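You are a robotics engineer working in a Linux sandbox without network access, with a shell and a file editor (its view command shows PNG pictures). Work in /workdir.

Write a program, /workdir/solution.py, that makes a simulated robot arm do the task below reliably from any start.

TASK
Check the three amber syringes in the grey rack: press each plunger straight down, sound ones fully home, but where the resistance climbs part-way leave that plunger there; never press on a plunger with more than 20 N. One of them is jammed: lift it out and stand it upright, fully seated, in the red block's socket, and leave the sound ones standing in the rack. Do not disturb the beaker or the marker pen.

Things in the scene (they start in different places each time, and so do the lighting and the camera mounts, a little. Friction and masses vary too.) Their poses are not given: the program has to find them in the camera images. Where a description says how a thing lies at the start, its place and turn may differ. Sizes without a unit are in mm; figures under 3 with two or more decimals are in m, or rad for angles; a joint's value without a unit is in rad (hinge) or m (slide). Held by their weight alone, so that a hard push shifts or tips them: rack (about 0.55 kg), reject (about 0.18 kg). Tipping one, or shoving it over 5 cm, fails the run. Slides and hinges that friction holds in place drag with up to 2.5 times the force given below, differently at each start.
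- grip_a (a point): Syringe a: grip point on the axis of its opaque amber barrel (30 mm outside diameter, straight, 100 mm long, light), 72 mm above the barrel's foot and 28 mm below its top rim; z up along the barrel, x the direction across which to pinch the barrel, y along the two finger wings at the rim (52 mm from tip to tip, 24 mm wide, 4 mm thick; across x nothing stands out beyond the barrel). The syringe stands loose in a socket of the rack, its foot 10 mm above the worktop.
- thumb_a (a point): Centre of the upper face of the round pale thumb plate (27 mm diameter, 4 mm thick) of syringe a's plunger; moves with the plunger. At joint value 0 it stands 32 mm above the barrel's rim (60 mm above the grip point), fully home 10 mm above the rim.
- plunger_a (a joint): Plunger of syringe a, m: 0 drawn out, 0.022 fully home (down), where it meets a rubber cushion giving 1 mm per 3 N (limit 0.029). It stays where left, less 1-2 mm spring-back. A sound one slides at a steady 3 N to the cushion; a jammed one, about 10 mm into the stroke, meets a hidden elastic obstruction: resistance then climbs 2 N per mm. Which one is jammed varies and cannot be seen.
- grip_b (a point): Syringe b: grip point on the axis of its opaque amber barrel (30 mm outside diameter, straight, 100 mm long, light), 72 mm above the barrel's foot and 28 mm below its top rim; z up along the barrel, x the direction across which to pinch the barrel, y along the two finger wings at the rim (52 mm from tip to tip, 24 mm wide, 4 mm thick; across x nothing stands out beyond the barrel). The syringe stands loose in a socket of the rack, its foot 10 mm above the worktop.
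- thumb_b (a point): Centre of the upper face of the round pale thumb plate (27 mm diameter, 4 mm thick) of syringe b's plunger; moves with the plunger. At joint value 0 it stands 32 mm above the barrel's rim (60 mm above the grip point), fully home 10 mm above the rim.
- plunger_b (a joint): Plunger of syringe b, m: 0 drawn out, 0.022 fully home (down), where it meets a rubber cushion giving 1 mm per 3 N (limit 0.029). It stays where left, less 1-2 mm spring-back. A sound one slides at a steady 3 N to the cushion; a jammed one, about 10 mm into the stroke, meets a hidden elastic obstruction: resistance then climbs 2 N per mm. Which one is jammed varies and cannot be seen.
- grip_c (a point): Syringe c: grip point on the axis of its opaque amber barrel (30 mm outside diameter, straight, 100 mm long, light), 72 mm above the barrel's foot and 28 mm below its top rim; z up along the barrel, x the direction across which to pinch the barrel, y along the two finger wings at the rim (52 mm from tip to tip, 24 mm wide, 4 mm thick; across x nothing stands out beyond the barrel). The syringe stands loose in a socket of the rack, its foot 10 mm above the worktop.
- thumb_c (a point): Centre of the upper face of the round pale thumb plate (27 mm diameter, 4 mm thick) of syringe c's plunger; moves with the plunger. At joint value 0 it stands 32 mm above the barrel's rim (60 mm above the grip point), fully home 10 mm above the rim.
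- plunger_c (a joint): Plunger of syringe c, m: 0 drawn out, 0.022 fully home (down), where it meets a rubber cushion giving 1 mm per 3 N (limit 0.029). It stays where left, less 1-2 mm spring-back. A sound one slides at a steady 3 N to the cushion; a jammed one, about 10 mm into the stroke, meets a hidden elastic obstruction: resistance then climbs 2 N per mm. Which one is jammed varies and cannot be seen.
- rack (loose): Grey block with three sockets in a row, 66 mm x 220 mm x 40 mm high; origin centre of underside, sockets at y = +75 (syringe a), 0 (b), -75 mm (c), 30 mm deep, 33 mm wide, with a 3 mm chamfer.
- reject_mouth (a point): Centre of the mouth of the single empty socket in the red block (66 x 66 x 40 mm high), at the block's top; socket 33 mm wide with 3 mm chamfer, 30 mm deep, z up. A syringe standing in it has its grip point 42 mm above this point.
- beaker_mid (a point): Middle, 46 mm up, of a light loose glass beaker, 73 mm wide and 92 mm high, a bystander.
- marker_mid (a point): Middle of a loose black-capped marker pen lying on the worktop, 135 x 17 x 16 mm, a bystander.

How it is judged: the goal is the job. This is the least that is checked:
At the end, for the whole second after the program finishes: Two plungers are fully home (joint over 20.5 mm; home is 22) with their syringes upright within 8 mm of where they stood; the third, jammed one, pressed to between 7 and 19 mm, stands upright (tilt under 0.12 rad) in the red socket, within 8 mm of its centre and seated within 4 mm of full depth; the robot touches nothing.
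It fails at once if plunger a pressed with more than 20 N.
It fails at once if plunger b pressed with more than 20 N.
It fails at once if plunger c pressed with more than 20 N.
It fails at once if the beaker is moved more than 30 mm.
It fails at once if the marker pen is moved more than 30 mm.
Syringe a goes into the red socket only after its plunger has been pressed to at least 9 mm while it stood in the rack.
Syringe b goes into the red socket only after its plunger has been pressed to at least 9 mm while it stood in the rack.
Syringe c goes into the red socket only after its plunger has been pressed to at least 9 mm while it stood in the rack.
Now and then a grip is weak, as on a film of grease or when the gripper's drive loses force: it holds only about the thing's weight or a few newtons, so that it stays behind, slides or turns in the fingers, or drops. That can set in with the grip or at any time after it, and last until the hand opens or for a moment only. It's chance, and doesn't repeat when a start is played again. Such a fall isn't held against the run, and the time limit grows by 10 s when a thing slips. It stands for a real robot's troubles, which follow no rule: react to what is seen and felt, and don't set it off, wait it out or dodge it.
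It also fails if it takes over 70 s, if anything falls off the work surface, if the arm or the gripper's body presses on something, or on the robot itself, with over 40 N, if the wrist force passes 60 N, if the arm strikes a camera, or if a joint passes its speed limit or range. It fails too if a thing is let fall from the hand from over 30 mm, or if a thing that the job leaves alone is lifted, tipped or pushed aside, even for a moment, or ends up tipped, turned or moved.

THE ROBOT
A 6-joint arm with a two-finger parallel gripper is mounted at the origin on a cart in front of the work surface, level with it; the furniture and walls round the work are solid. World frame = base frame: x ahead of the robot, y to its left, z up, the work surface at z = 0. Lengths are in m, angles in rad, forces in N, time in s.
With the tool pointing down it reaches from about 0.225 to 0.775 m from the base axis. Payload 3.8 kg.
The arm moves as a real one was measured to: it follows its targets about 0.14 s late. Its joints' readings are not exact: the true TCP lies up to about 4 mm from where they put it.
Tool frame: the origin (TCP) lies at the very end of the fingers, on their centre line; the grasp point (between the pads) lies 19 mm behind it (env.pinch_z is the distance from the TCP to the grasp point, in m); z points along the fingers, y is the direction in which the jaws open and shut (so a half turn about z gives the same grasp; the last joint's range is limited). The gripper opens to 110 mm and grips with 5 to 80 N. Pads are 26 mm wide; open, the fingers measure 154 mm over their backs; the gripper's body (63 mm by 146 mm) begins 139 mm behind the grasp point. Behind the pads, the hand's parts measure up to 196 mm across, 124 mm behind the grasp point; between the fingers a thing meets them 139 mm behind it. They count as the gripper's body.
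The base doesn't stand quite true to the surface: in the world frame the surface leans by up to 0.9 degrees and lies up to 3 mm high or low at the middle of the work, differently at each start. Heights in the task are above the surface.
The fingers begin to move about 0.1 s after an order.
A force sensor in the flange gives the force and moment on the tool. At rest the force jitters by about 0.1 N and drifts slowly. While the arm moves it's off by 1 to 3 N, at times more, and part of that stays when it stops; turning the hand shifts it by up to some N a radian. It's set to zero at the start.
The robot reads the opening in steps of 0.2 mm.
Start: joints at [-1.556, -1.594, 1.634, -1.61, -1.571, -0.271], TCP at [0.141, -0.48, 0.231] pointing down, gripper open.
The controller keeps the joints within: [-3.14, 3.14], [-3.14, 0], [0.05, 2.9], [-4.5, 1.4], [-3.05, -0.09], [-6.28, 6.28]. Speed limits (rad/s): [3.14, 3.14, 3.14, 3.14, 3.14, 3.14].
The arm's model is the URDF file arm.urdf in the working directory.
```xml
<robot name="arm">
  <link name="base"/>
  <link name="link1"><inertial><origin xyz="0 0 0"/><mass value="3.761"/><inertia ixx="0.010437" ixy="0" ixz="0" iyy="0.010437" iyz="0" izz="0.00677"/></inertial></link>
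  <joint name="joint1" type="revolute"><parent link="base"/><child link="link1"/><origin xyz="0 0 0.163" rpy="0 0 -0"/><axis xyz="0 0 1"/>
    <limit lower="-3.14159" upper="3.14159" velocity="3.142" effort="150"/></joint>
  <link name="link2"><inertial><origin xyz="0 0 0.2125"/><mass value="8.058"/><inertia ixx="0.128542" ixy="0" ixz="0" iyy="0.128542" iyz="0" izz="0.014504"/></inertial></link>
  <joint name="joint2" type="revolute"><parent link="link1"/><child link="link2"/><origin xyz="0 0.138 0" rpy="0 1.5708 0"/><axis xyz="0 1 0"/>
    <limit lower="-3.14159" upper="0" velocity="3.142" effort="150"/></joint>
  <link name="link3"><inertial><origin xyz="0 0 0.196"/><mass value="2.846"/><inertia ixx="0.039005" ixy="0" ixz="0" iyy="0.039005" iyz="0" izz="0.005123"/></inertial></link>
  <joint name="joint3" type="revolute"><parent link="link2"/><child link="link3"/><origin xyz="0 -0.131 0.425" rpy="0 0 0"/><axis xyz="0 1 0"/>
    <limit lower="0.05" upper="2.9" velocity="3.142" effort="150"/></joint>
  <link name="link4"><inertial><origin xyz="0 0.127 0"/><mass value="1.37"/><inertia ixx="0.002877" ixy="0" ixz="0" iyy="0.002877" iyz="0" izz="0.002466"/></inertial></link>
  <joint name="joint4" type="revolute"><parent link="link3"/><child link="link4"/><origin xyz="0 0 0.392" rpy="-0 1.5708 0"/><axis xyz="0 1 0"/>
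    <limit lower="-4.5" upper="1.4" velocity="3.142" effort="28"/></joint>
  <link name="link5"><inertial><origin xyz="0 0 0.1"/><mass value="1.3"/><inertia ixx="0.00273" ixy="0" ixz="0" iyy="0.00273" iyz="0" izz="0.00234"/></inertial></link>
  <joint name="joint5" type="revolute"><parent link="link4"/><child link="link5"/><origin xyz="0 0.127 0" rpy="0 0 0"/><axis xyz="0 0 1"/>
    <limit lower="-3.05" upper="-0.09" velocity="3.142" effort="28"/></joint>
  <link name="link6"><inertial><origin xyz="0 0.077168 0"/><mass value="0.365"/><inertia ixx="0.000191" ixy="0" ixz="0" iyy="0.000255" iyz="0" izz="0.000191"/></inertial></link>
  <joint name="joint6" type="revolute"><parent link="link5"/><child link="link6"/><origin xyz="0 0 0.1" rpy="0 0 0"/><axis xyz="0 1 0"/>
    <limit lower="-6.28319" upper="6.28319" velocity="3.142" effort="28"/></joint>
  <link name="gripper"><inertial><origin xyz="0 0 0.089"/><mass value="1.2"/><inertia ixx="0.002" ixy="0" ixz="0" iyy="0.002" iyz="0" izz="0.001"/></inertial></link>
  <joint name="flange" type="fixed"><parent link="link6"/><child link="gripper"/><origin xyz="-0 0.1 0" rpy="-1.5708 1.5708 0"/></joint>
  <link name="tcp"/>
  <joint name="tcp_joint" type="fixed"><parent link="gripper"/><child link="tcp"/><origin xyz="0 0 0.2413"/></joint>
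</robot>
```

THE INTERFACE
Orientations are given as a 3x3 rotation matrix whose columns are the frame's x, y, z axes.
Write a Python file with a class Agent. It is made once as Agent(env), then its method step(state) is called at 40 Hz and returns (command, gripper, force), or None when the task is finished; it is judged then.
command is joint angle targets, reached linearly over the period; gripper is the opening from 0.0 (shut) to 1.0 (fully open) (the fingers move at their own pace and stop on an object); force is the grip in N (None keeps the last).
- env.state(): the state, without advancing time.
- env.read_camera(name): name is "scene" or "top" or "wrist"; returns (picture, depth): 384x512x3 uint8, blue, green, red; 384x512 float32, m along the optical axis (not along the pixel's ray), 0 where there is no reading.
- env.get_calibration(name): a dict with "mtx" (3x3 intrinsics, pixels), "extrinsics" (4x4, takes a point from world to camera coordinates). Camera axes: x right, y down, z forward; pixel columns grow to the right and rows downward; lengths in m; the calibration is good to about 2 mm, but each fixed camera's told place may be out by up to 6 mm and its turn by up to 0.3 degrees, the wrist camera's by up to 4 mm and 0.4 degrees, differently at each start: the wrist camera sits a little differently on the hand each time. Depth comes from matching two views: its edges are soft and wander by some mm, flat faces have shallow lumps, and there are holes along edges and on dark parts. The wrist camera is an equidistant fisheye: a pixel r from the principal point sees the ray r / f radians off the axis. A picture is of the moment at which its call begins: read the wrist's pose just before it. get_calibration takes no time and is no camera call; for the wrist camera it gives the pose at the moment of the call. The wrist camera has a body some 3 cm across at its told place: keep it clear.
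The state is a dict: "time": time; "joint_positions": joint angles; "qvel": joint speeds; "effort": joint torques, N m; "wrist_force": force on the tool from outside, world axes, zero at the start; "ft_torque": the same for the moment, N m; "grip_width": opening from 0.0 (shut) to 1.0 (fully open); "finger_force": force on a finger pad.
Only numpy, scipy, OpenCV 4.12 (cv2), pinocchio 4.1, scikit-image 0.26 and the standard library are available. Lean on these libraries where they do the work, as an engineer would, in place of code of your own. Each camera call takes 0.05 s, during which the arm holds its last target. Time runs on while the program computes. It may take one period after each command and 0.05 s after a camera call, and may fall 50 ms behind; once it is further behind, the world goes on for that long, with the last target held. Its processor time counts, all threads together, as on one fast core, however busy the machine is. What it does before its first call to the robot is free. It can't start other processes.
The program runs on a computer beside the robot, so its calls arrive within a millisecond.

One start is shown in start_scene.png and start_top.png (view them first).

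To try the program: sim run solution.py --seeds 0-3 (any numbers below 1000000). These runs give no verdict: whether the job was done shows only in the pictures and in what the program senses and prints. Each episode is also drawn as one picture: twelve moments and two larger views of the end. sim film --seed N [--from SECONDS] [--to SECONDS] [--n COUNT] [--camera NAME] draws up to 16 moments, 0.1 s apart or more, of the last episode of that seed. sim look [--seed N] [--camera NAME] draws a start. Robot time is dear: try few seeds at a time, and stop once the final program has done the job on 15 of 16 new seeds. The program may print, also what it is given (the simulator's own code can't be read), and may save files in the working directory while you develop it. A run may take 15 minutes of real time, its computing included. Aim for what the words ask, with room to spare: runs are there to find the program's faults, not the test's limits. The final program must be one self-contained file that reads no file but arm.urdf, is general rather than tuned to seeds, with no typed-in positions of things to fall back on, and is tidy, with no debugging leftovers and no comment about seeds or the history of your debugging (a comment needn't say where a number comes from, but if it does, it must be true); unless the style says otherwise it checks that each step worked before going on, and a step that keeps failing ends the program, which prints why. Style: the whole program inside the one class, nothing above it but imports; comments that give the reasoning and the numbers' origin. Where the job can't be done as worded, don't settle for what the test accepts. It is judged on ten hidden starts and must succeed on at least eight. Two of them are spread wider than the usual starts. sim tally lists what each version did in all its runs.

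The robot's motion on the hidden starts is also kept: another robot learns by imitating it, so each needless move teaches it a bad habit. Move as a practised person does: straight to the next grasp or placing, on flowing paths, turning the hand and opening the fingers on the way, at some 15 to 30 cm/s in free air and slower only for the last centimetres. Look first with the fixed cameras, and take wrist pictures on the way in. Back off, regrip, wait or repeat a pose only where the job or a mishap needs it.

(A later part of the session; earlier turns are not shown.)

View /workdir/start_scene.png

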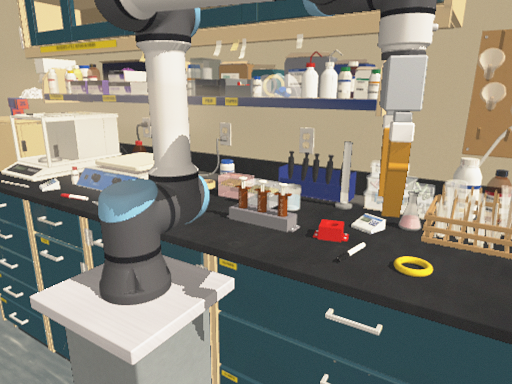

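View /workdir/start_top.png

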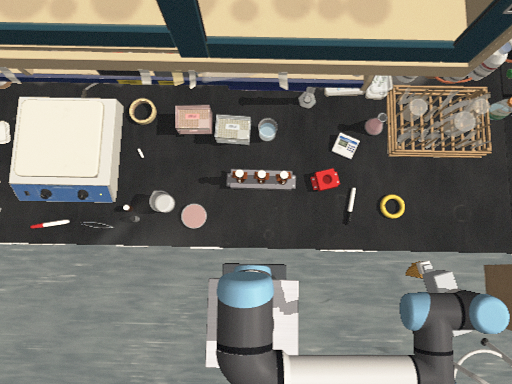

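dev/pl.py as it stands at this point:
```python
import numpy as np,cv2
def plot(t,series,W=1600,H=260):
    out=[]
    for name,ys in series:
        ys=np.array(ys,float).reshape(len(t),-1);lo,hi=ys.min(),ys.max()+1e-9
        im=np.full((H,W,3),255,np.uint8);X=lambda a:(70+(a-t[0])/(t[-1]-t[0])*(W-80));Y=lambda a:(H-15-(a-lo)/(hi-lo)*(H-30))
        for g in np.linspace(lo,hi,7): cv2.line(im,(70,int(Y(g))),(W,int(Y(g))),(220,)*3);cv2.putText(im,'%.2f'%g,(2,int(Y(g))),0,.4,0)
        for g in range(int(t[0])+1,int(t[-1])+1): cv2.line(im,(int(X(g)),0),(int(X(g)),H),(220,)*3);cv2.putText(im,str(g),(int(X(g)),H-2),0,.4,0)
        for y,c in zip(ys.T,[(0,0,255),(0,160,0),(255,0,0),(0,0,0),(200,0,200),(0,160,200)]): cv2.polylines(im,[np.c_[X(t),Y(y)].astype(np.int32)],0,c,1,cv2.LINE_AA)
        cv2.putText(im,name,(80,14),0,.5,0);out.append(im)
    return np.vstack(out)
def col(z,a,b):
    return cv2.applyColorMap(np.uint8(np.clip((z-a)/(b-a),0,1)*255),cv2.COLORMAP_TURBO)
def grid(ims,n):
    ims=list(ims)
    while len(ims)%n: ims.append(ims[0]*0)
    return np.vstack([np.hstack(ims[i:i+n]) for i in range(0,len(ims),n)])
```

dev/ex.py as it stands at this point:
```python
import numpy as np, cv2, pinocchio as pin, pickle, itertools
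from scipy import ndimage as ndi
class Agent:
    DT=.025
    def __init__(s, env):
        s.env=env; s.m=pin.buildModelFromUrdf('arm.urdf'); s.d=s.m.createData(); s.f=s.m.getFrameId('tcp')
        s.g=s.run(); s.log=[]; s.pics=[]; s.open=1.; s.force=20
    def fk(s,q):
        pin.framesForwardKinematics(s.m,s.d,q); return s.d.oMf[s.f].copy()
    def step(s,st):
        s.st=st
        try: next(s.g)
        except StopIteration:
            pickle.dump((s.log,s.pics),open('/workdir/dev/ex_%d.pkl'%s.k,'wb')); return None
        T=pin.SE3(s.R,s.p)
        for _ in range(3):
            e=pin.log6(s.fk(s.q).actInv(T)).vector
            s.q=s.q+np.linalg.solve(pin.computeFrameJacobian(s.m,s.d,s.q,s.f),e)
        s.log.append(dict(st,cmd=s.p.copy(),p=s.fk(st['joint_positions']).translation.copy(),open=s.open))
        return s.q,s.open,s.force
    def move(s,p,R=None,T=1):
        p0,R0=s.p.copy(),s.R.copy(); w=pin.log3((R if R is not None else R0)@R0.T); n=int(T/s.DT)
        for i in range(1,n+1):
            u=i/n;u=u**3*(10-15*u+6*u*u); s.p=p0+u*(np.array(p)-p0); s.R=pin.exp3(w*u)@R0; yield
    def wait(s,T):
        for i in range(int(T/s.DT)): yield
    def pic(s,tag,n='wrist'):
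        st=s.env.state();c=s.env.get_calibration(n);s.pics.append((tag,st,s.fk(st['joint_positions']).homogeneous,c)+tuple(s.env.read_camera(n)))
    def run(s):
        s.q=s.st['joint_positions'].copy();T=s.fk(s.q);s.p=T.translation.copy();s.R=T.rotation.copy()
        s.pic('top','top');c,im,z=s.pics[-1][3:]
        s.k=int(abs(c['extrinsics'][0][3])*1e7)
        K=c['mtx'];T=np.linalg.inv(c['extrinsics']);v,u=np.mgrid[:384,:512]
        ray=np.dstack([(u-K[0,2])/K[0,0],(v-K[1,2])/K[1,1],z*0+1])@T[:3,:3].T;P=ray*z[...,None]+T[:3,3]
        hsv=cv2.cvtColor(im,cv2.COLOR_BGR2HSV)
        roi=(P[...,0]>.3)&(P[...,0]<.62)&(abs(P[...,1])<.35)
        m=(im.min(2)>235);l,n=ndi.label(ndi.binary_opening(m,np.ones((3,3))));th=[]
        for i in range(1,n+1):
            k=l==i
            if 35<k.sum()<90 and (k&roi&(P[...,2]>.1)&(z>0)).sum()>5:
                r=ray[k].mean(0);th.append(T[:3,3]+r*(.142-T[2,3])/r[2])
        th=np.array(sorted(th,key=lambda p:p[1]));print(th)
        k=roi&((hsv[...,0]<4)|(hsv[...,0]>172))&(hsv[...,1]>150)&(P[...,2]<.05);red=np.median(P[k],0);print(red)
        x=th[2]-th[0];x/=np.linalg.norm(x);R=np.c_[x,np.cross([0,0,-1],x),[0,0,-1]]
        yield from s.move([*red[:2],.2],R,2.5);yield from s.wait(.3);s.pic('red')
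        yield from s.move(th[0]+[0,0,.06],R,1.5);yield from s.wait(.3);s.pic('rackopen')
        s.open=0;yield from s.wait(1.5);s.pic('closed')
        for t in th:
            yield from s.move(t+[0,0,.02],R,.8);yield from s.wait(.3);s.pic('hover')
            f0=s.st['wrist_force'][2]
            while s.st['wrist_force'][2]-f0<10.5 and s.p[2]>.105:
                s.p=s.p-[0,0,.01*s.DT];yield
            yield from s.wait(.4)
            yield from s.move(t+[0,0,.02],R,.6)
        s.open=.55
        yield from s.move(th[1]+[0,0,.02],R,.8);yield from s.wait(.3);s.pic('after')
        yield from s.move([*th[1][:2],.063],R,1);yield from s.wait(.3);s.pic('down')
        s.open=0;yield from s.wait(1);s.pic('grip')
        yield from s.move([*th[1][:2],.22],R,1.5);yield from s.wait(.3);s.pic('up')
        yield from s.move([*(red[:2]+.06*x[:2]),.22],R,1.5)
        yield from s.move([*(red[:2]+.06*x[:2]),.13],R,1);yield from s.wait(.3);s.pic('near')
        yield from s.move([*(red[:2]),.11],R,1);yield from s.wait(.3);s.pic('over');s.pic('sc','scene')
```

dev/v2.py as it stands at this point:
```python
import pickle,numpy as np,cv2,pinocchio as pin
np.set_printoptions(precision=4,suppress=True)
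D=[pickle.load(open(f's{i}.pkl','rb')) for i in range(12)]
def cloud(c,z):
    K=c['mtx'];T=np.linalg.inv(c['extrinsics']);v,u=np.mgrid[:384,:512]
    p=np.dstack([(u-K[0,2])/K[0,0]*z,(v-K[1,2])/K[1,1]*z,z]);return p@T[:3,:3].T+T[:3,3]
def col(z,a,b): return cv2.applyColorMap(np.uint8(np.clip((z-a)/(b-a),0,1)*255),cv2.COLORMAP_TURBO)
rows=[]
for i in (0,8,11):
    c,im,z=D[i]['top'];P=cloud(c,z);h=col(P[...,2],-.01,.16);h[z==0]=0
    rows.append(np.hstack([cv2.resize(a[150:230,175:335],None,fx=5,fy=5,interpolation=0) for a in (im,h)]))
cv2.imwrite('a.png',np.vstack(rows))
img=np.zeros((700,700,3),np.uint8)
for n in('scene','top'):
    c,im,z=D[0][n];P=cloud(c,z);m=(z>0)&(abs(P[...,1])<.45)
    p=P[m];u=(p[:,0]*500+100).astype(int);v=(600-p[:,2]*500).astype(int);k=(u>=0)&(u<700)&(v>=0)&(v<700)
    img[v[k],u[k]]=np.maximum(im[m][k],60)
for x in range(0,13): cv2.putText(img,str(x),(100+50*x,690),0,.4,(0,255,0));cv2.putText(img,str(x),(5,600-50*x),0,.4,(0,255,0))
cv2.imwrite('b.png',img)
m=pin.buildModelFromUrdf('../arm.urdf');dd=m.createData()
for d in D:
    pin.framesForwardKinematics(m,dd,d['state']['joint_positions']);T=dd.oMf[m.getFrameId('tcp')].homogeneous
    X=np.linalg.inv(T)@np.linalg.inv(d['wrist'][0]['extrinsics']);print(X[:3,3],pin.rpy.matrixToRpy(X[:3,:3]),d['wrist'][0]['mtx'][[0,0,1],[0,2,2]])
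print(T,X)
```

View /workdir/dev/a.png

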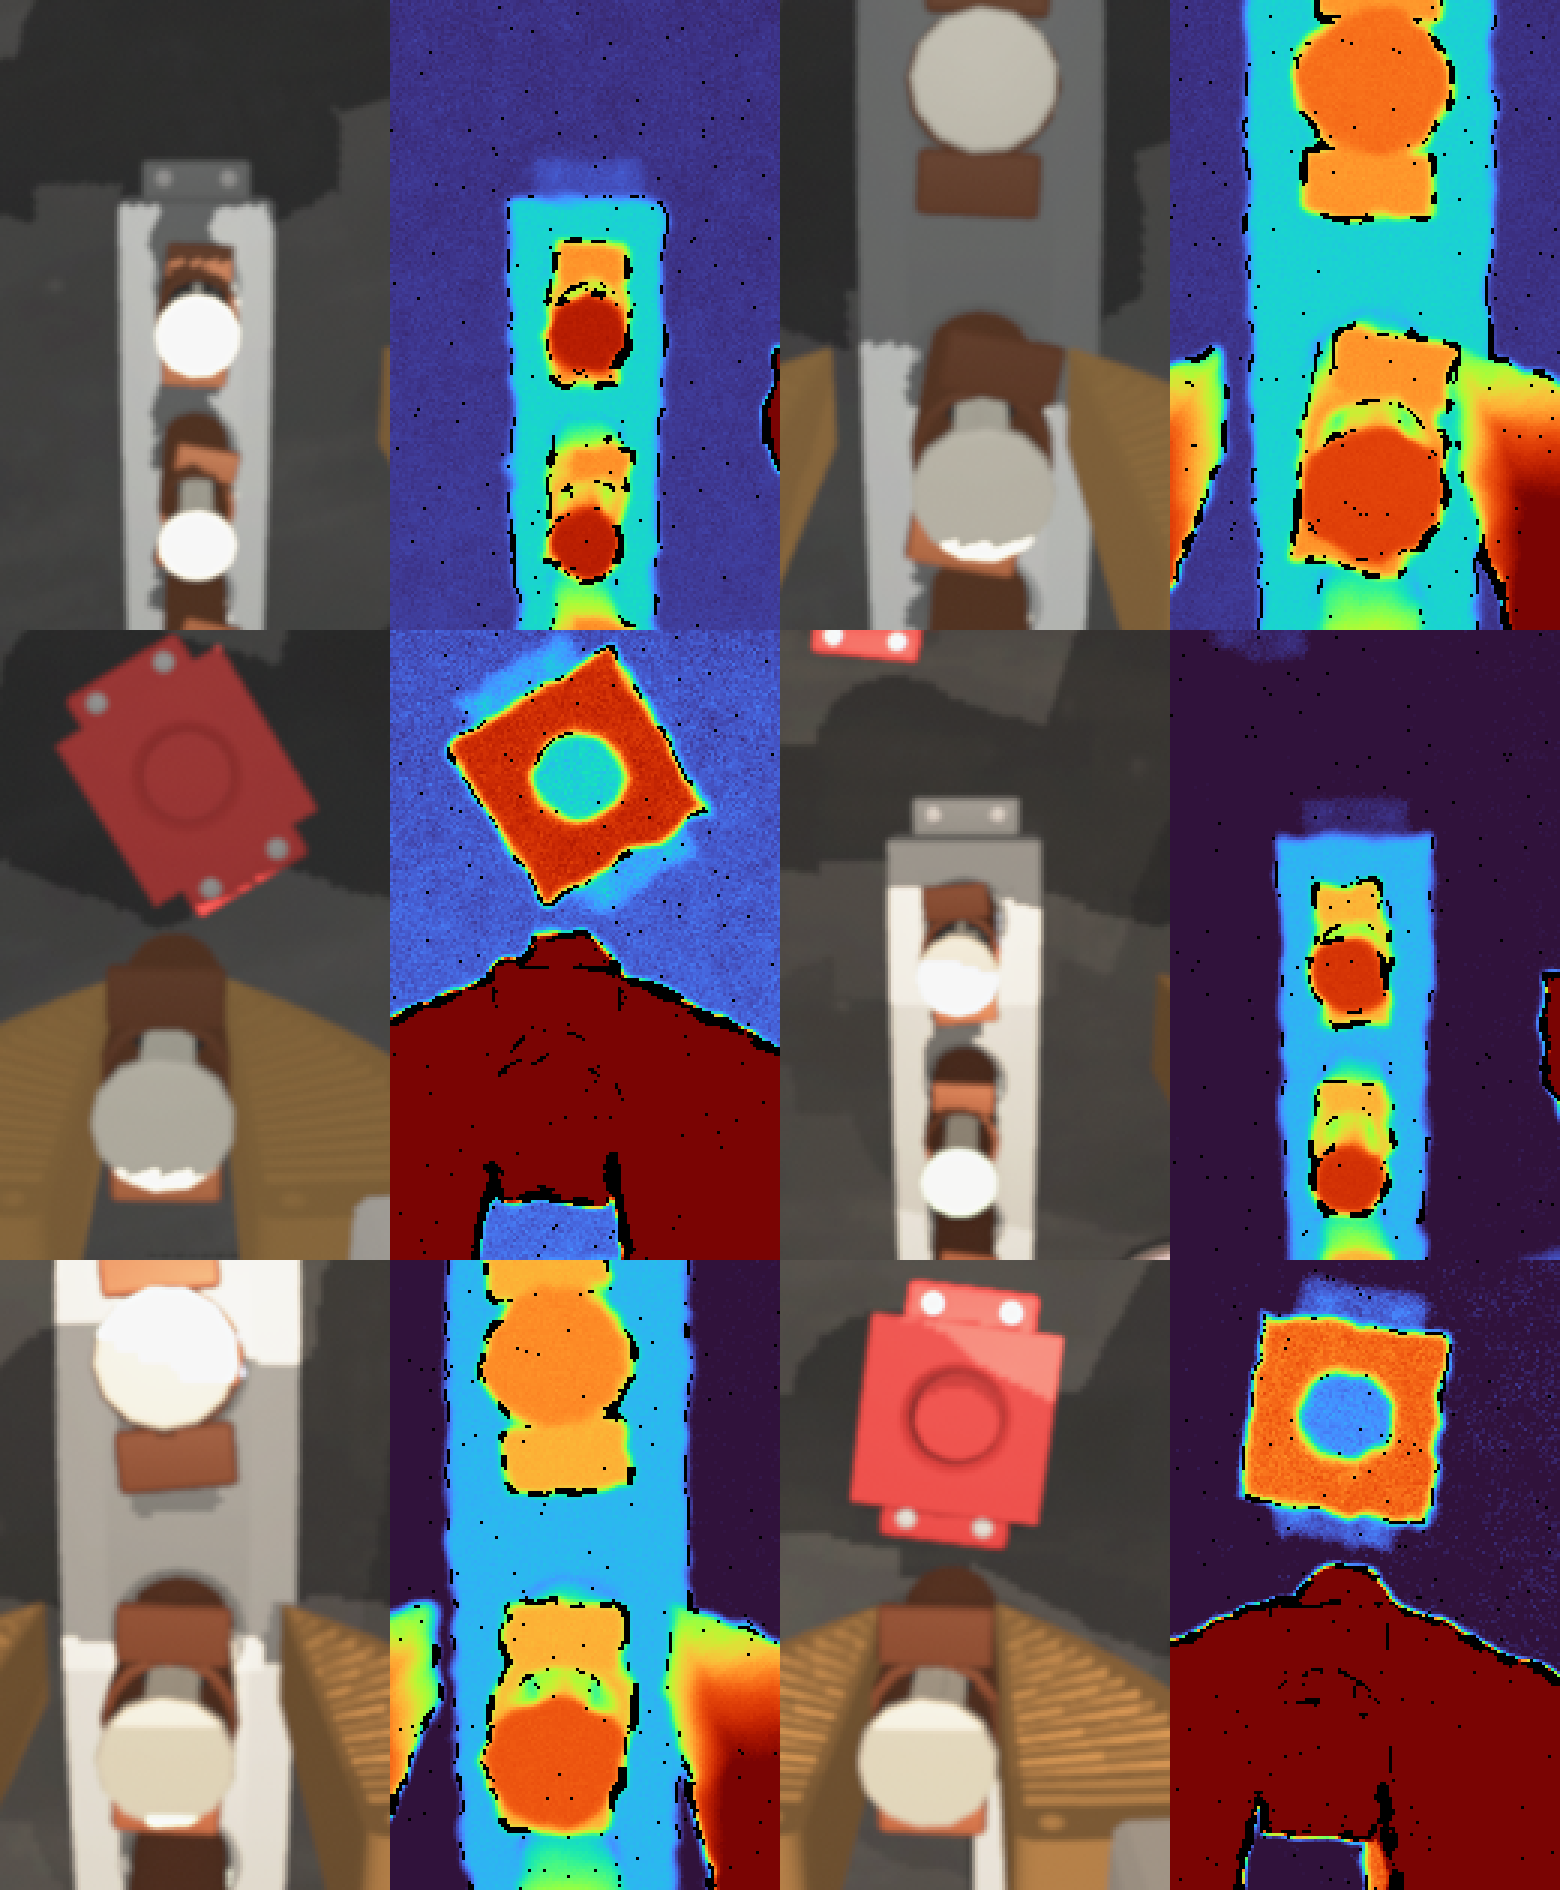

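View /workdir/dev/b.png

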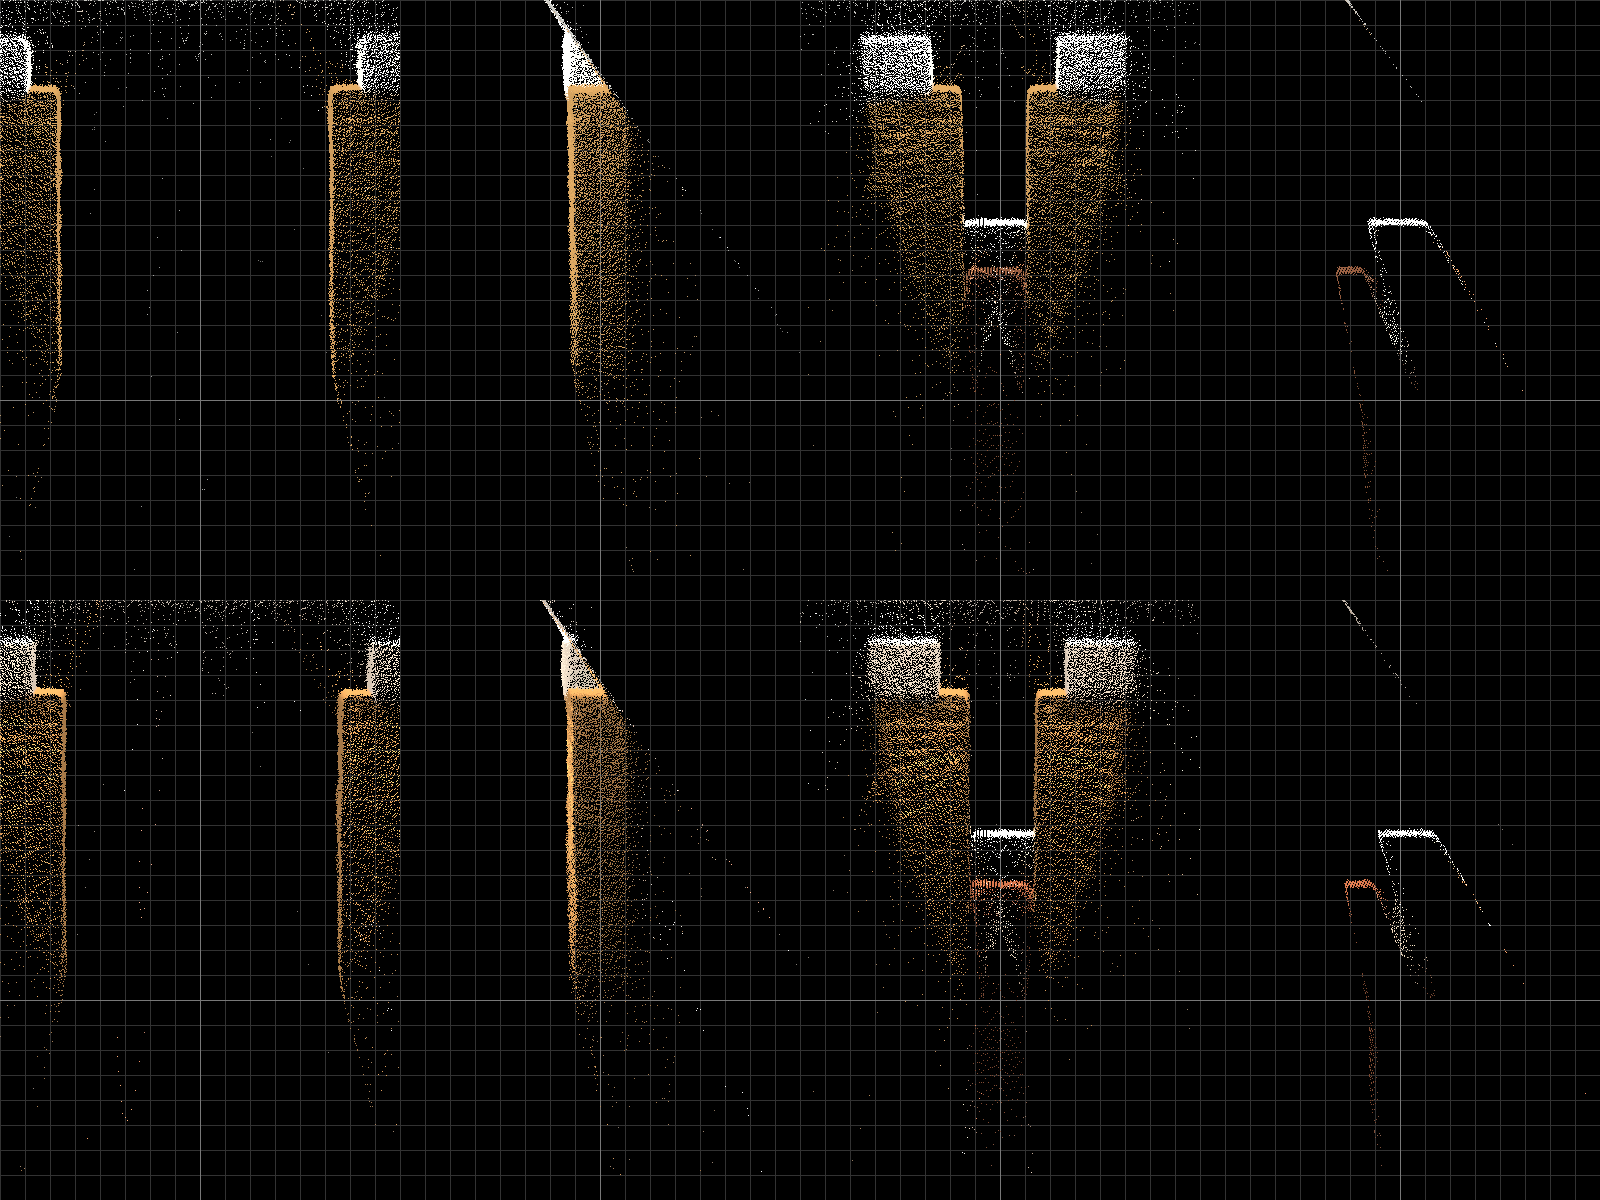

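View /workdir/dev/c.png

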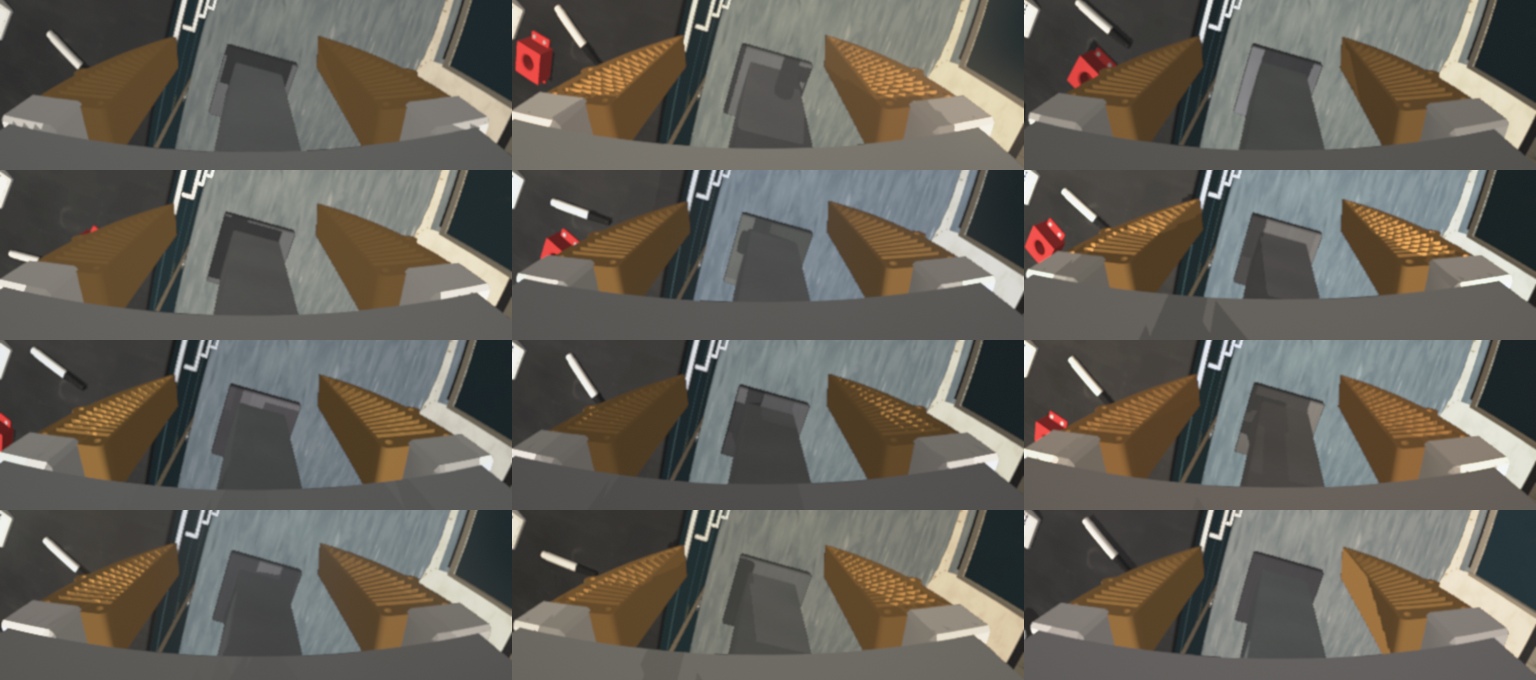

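```bash
cd /workdir/dev; python3 - <<'E'
s=open('ex.py').read()
s=s[:s.index("        yield from s.move([*red[:2],.2]")].replace("ex_%d","ex2_%d")+'''
        def rep(tag): print(tag,s.force,round(s.st['grip_width']*110,2),round(s.st['finger_force'],2),s.st['wrist_force'].round(1))
        def close():
            while s.open>.15: s.open-=.012;yield
            s.open=0
        s.open=0
        yield from s.move(th[0]+[0,0,.03],R,2.5);rep('empty');s.open=.5;yield from s.wait(.4)
        yield from s.move(th[0]+[0,0,-.022],R,.6);s.force=5;yield from close()
        for f in (5,10):
            s.force=f;yield from s.wait(.5);rep('plate')
        s.open=.5;yield from s.wait(.4)
        yield from s.move([*th[0][:2],.063],R,.6);s.force=5;yield from close()
        for f in (5,8,10,12,15,20,30,10,5):
            s.force=f;yield from s.wait(.4);rep('barrel');s.pic('g')
'''
open('ex2.py','w').write(s)
E
cd ..; sim run dev/ex2.py --seeds 8
cd dev; cat > v5.py <<'E'
import pickle;from pl import *
import pinocchio as pin
np.set_printoptions(precision=1,suppress=True,linewidth=200)
exec(open('v4.py').read().split('o=[]')[0].split('True)')[1])
m=pin.buildModelFromUrdf('../arm.urdf');dd=m.createData();A=[]
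for i in range(12):
    d=pickle.load(open(f's{i}.pkl','rb'));c,im,z=d['wrist']
    pin.framesForwardKinematics(m,dd,d['state']['joint_positions']);T=dd.oMf[m.getFrameId('tcp')].homogeneous
    W=((cloud(c,z)-T[:3,3])@T[:3,:3])[z>0]*1e3;x,y,z=W.T;r=[]
    for lo,hi in((-115,-85),(-55,-20)):
        k=(z>lo)&(z<hi)
        a,b=[np.median(y[k&(abs(x)<6)&(abs(y-s*55)<7)]) for s in(1,-1)]
        r+=[(a+b)/2,a-b]+[np.median(x[k&(abs(x+11)<7)&(abs(y-s*64)<4)]) for s in (1,-1)]
    r+=[np.median(z[(abs(z+124)<7)&(abs(abs(y)-61)<3)&(x>-7)])]
    A.append(r)
A=np.array(A);print(A,A.mean(0),A.std(0))
L,P=pickle.load(open('ex2_27000.pkl','rb'));cv2.imwrite('a.png',grid([cv2.resize(p[4][170:320,165:325],None,fx=3,fy=3) for p in P[1:]],3))
E
python3 v5.py
```

View /workdir/dev/a.png

```text
seed 8: ran (12.35 s)
  peaks (forces smoothed over 0.04 s; joint_speed as a share of its limit): {'wrist_N': 2.2, 'joint_speed': 0.41}
  printed:
    [[ 0.48822036 -0.0117494   0.142     ]
     [ 0.48836988  0.06387861  0.142     ]
     [ 0.48857573  0.1388998   0.142     ]]
    [ 0.52811277 -0.180611    0.02540538]
    empty 20 0.43 0.0 [-1.   1.  -0.1]
    plate 5 23.87 5.0 [-0.8  1.4  0.2]
    plate 10 23.22 10.0 [-0.9  1.3  0.3]
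    barrel 5 28.17 4.99 [-2.   1.1  0.9]
    barrel 8 27.95 7.99 [-2.1  1.1  1. ]
    barrel 10 27.74 9.99 [-1.8  1.2  0.8]
    barrel 12 27.52 11.98 [-2.2  1.   1. ]
    barrel 15 27.52 14.98 [-2.5  1.1  1.2]
    barrel 20 27.31 19.98 [-2.4  1.2  1. ]
    barrel 30 26.88 29.97 [-2.2  1.2  0.8]
    barrel 10 27.74 9.98 [-1.9  1.3  0.4]
    barrel 5 28.17 4.99 [-1.4  1.1  0.6]
seed 8 drawn, picture: /workdir/pics/film_15_8.png
1 run
[[  -2.   108.9  -11.1  -11.6   -1.5  108.4   -9.6  -10.5 -124.8]
 [   2.2  110.   -11.6  -11.7    2.   109.8  -10.3  -10.8 -123.2]
 [  -1.3  110.3  -10.1  -10.    -1.1  110.4   -9.1   -8.9 -121.7]
 [  -0.7  109.8  -13.1  -13.4   -0.7  110.1  -12.2  -12.8 -124.6]
 [  -0.8  109.7  -14.   -14.6   -0.5  109.6  -12.6  -13.2 -120. ]
 [  -1.8  110.7  -16.2  -15.5   -1.8  111.   -15.2  -15.  -120.6]
 [  -1.8  110.1  -12.6  -12.9   -1.9  110.1  -11.2  -12.  -125.2]
 [   0.5  110.7  -12.3  -12.9    0.2  110.2  -10.9  -11.8 -123.1]
 [   0.8  110.2  -12.5  -11.8    0.7  111.2  -11.5  -10.6 -123.2]
 [  -2.2  109.6  -13.4  -13.6   -2.4  109.5  -12.2  -13.  -124.1]
 [   1.9  109.9  -11.1  -11.5    2.   109.7  -10.2  -10.4 -120.8]
 [  -1.6  110.   -10.1  -10.2   -2.2  110.4   -8.7   -9.1 -121.2]] [  -0.6  110.   -12.3  -12.5   -0.6  110.   -11.1  -11.5 -122.7] [1.5 0.5 1.7 1.6 1.5 0.7 1.7 1.7 1.7]
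```

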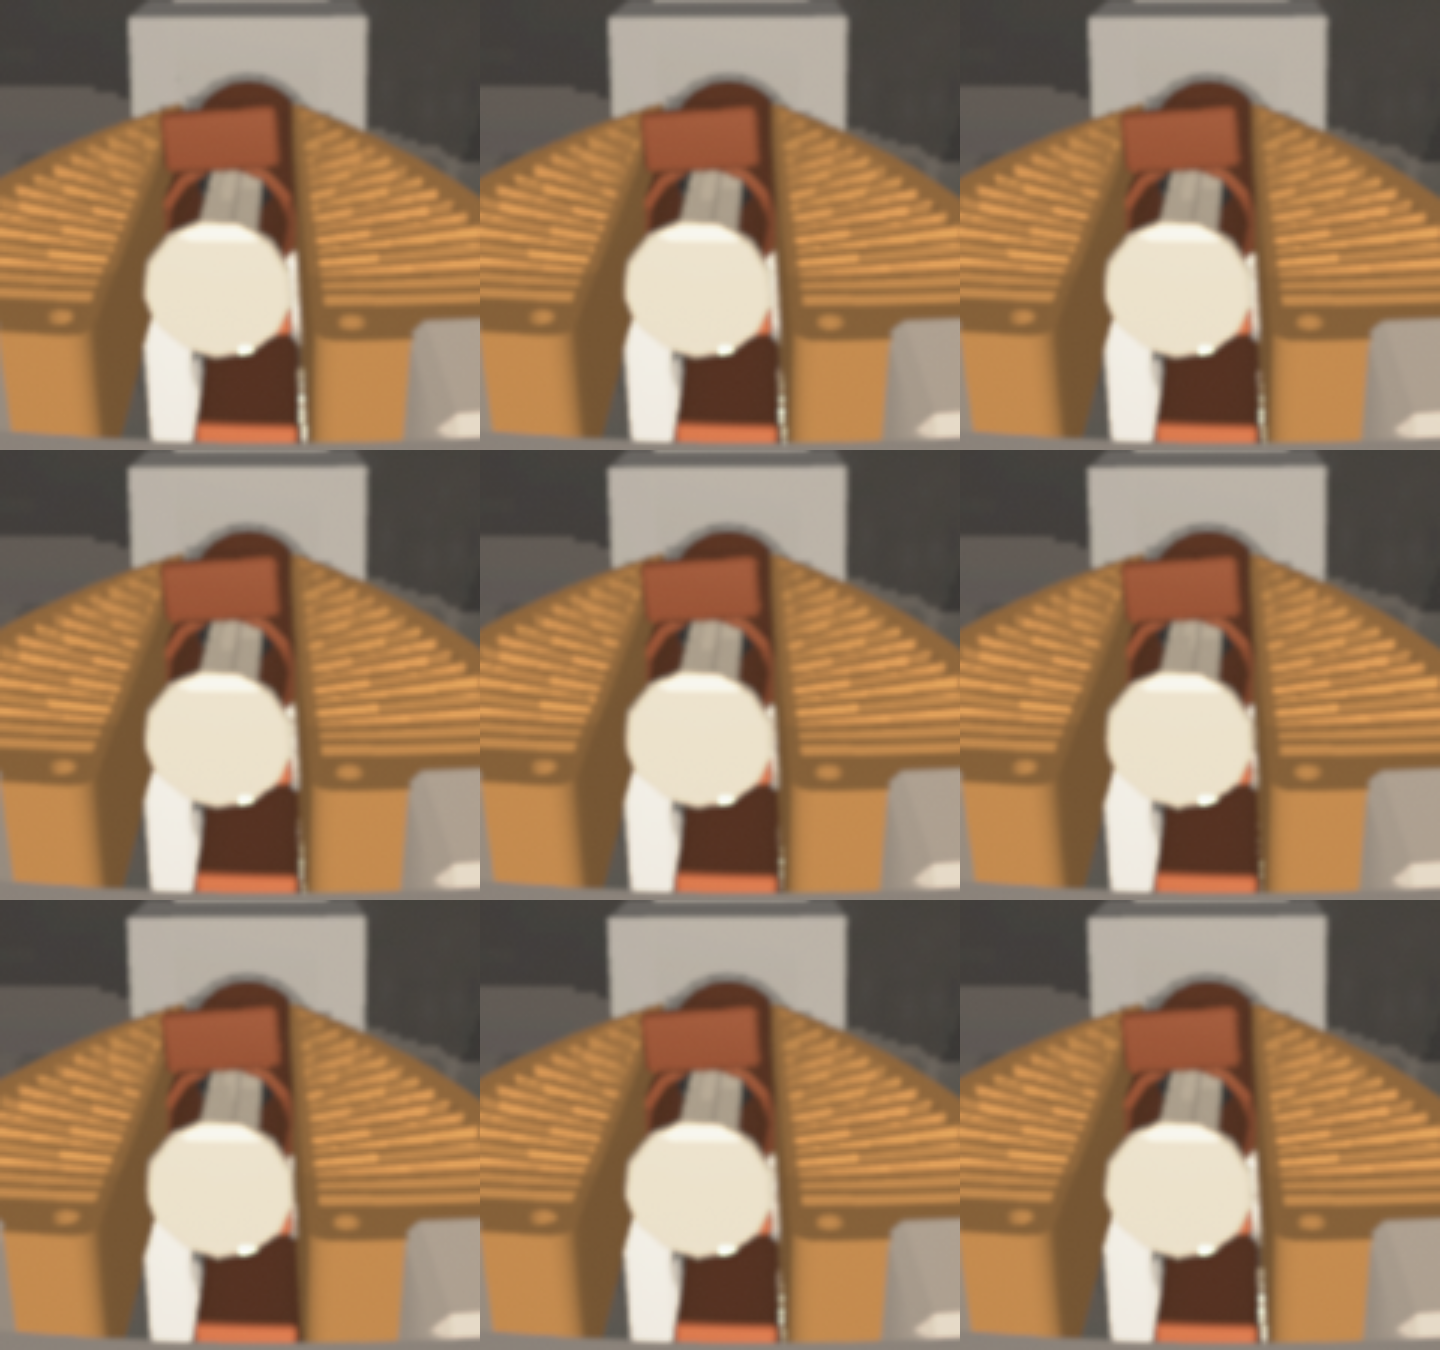

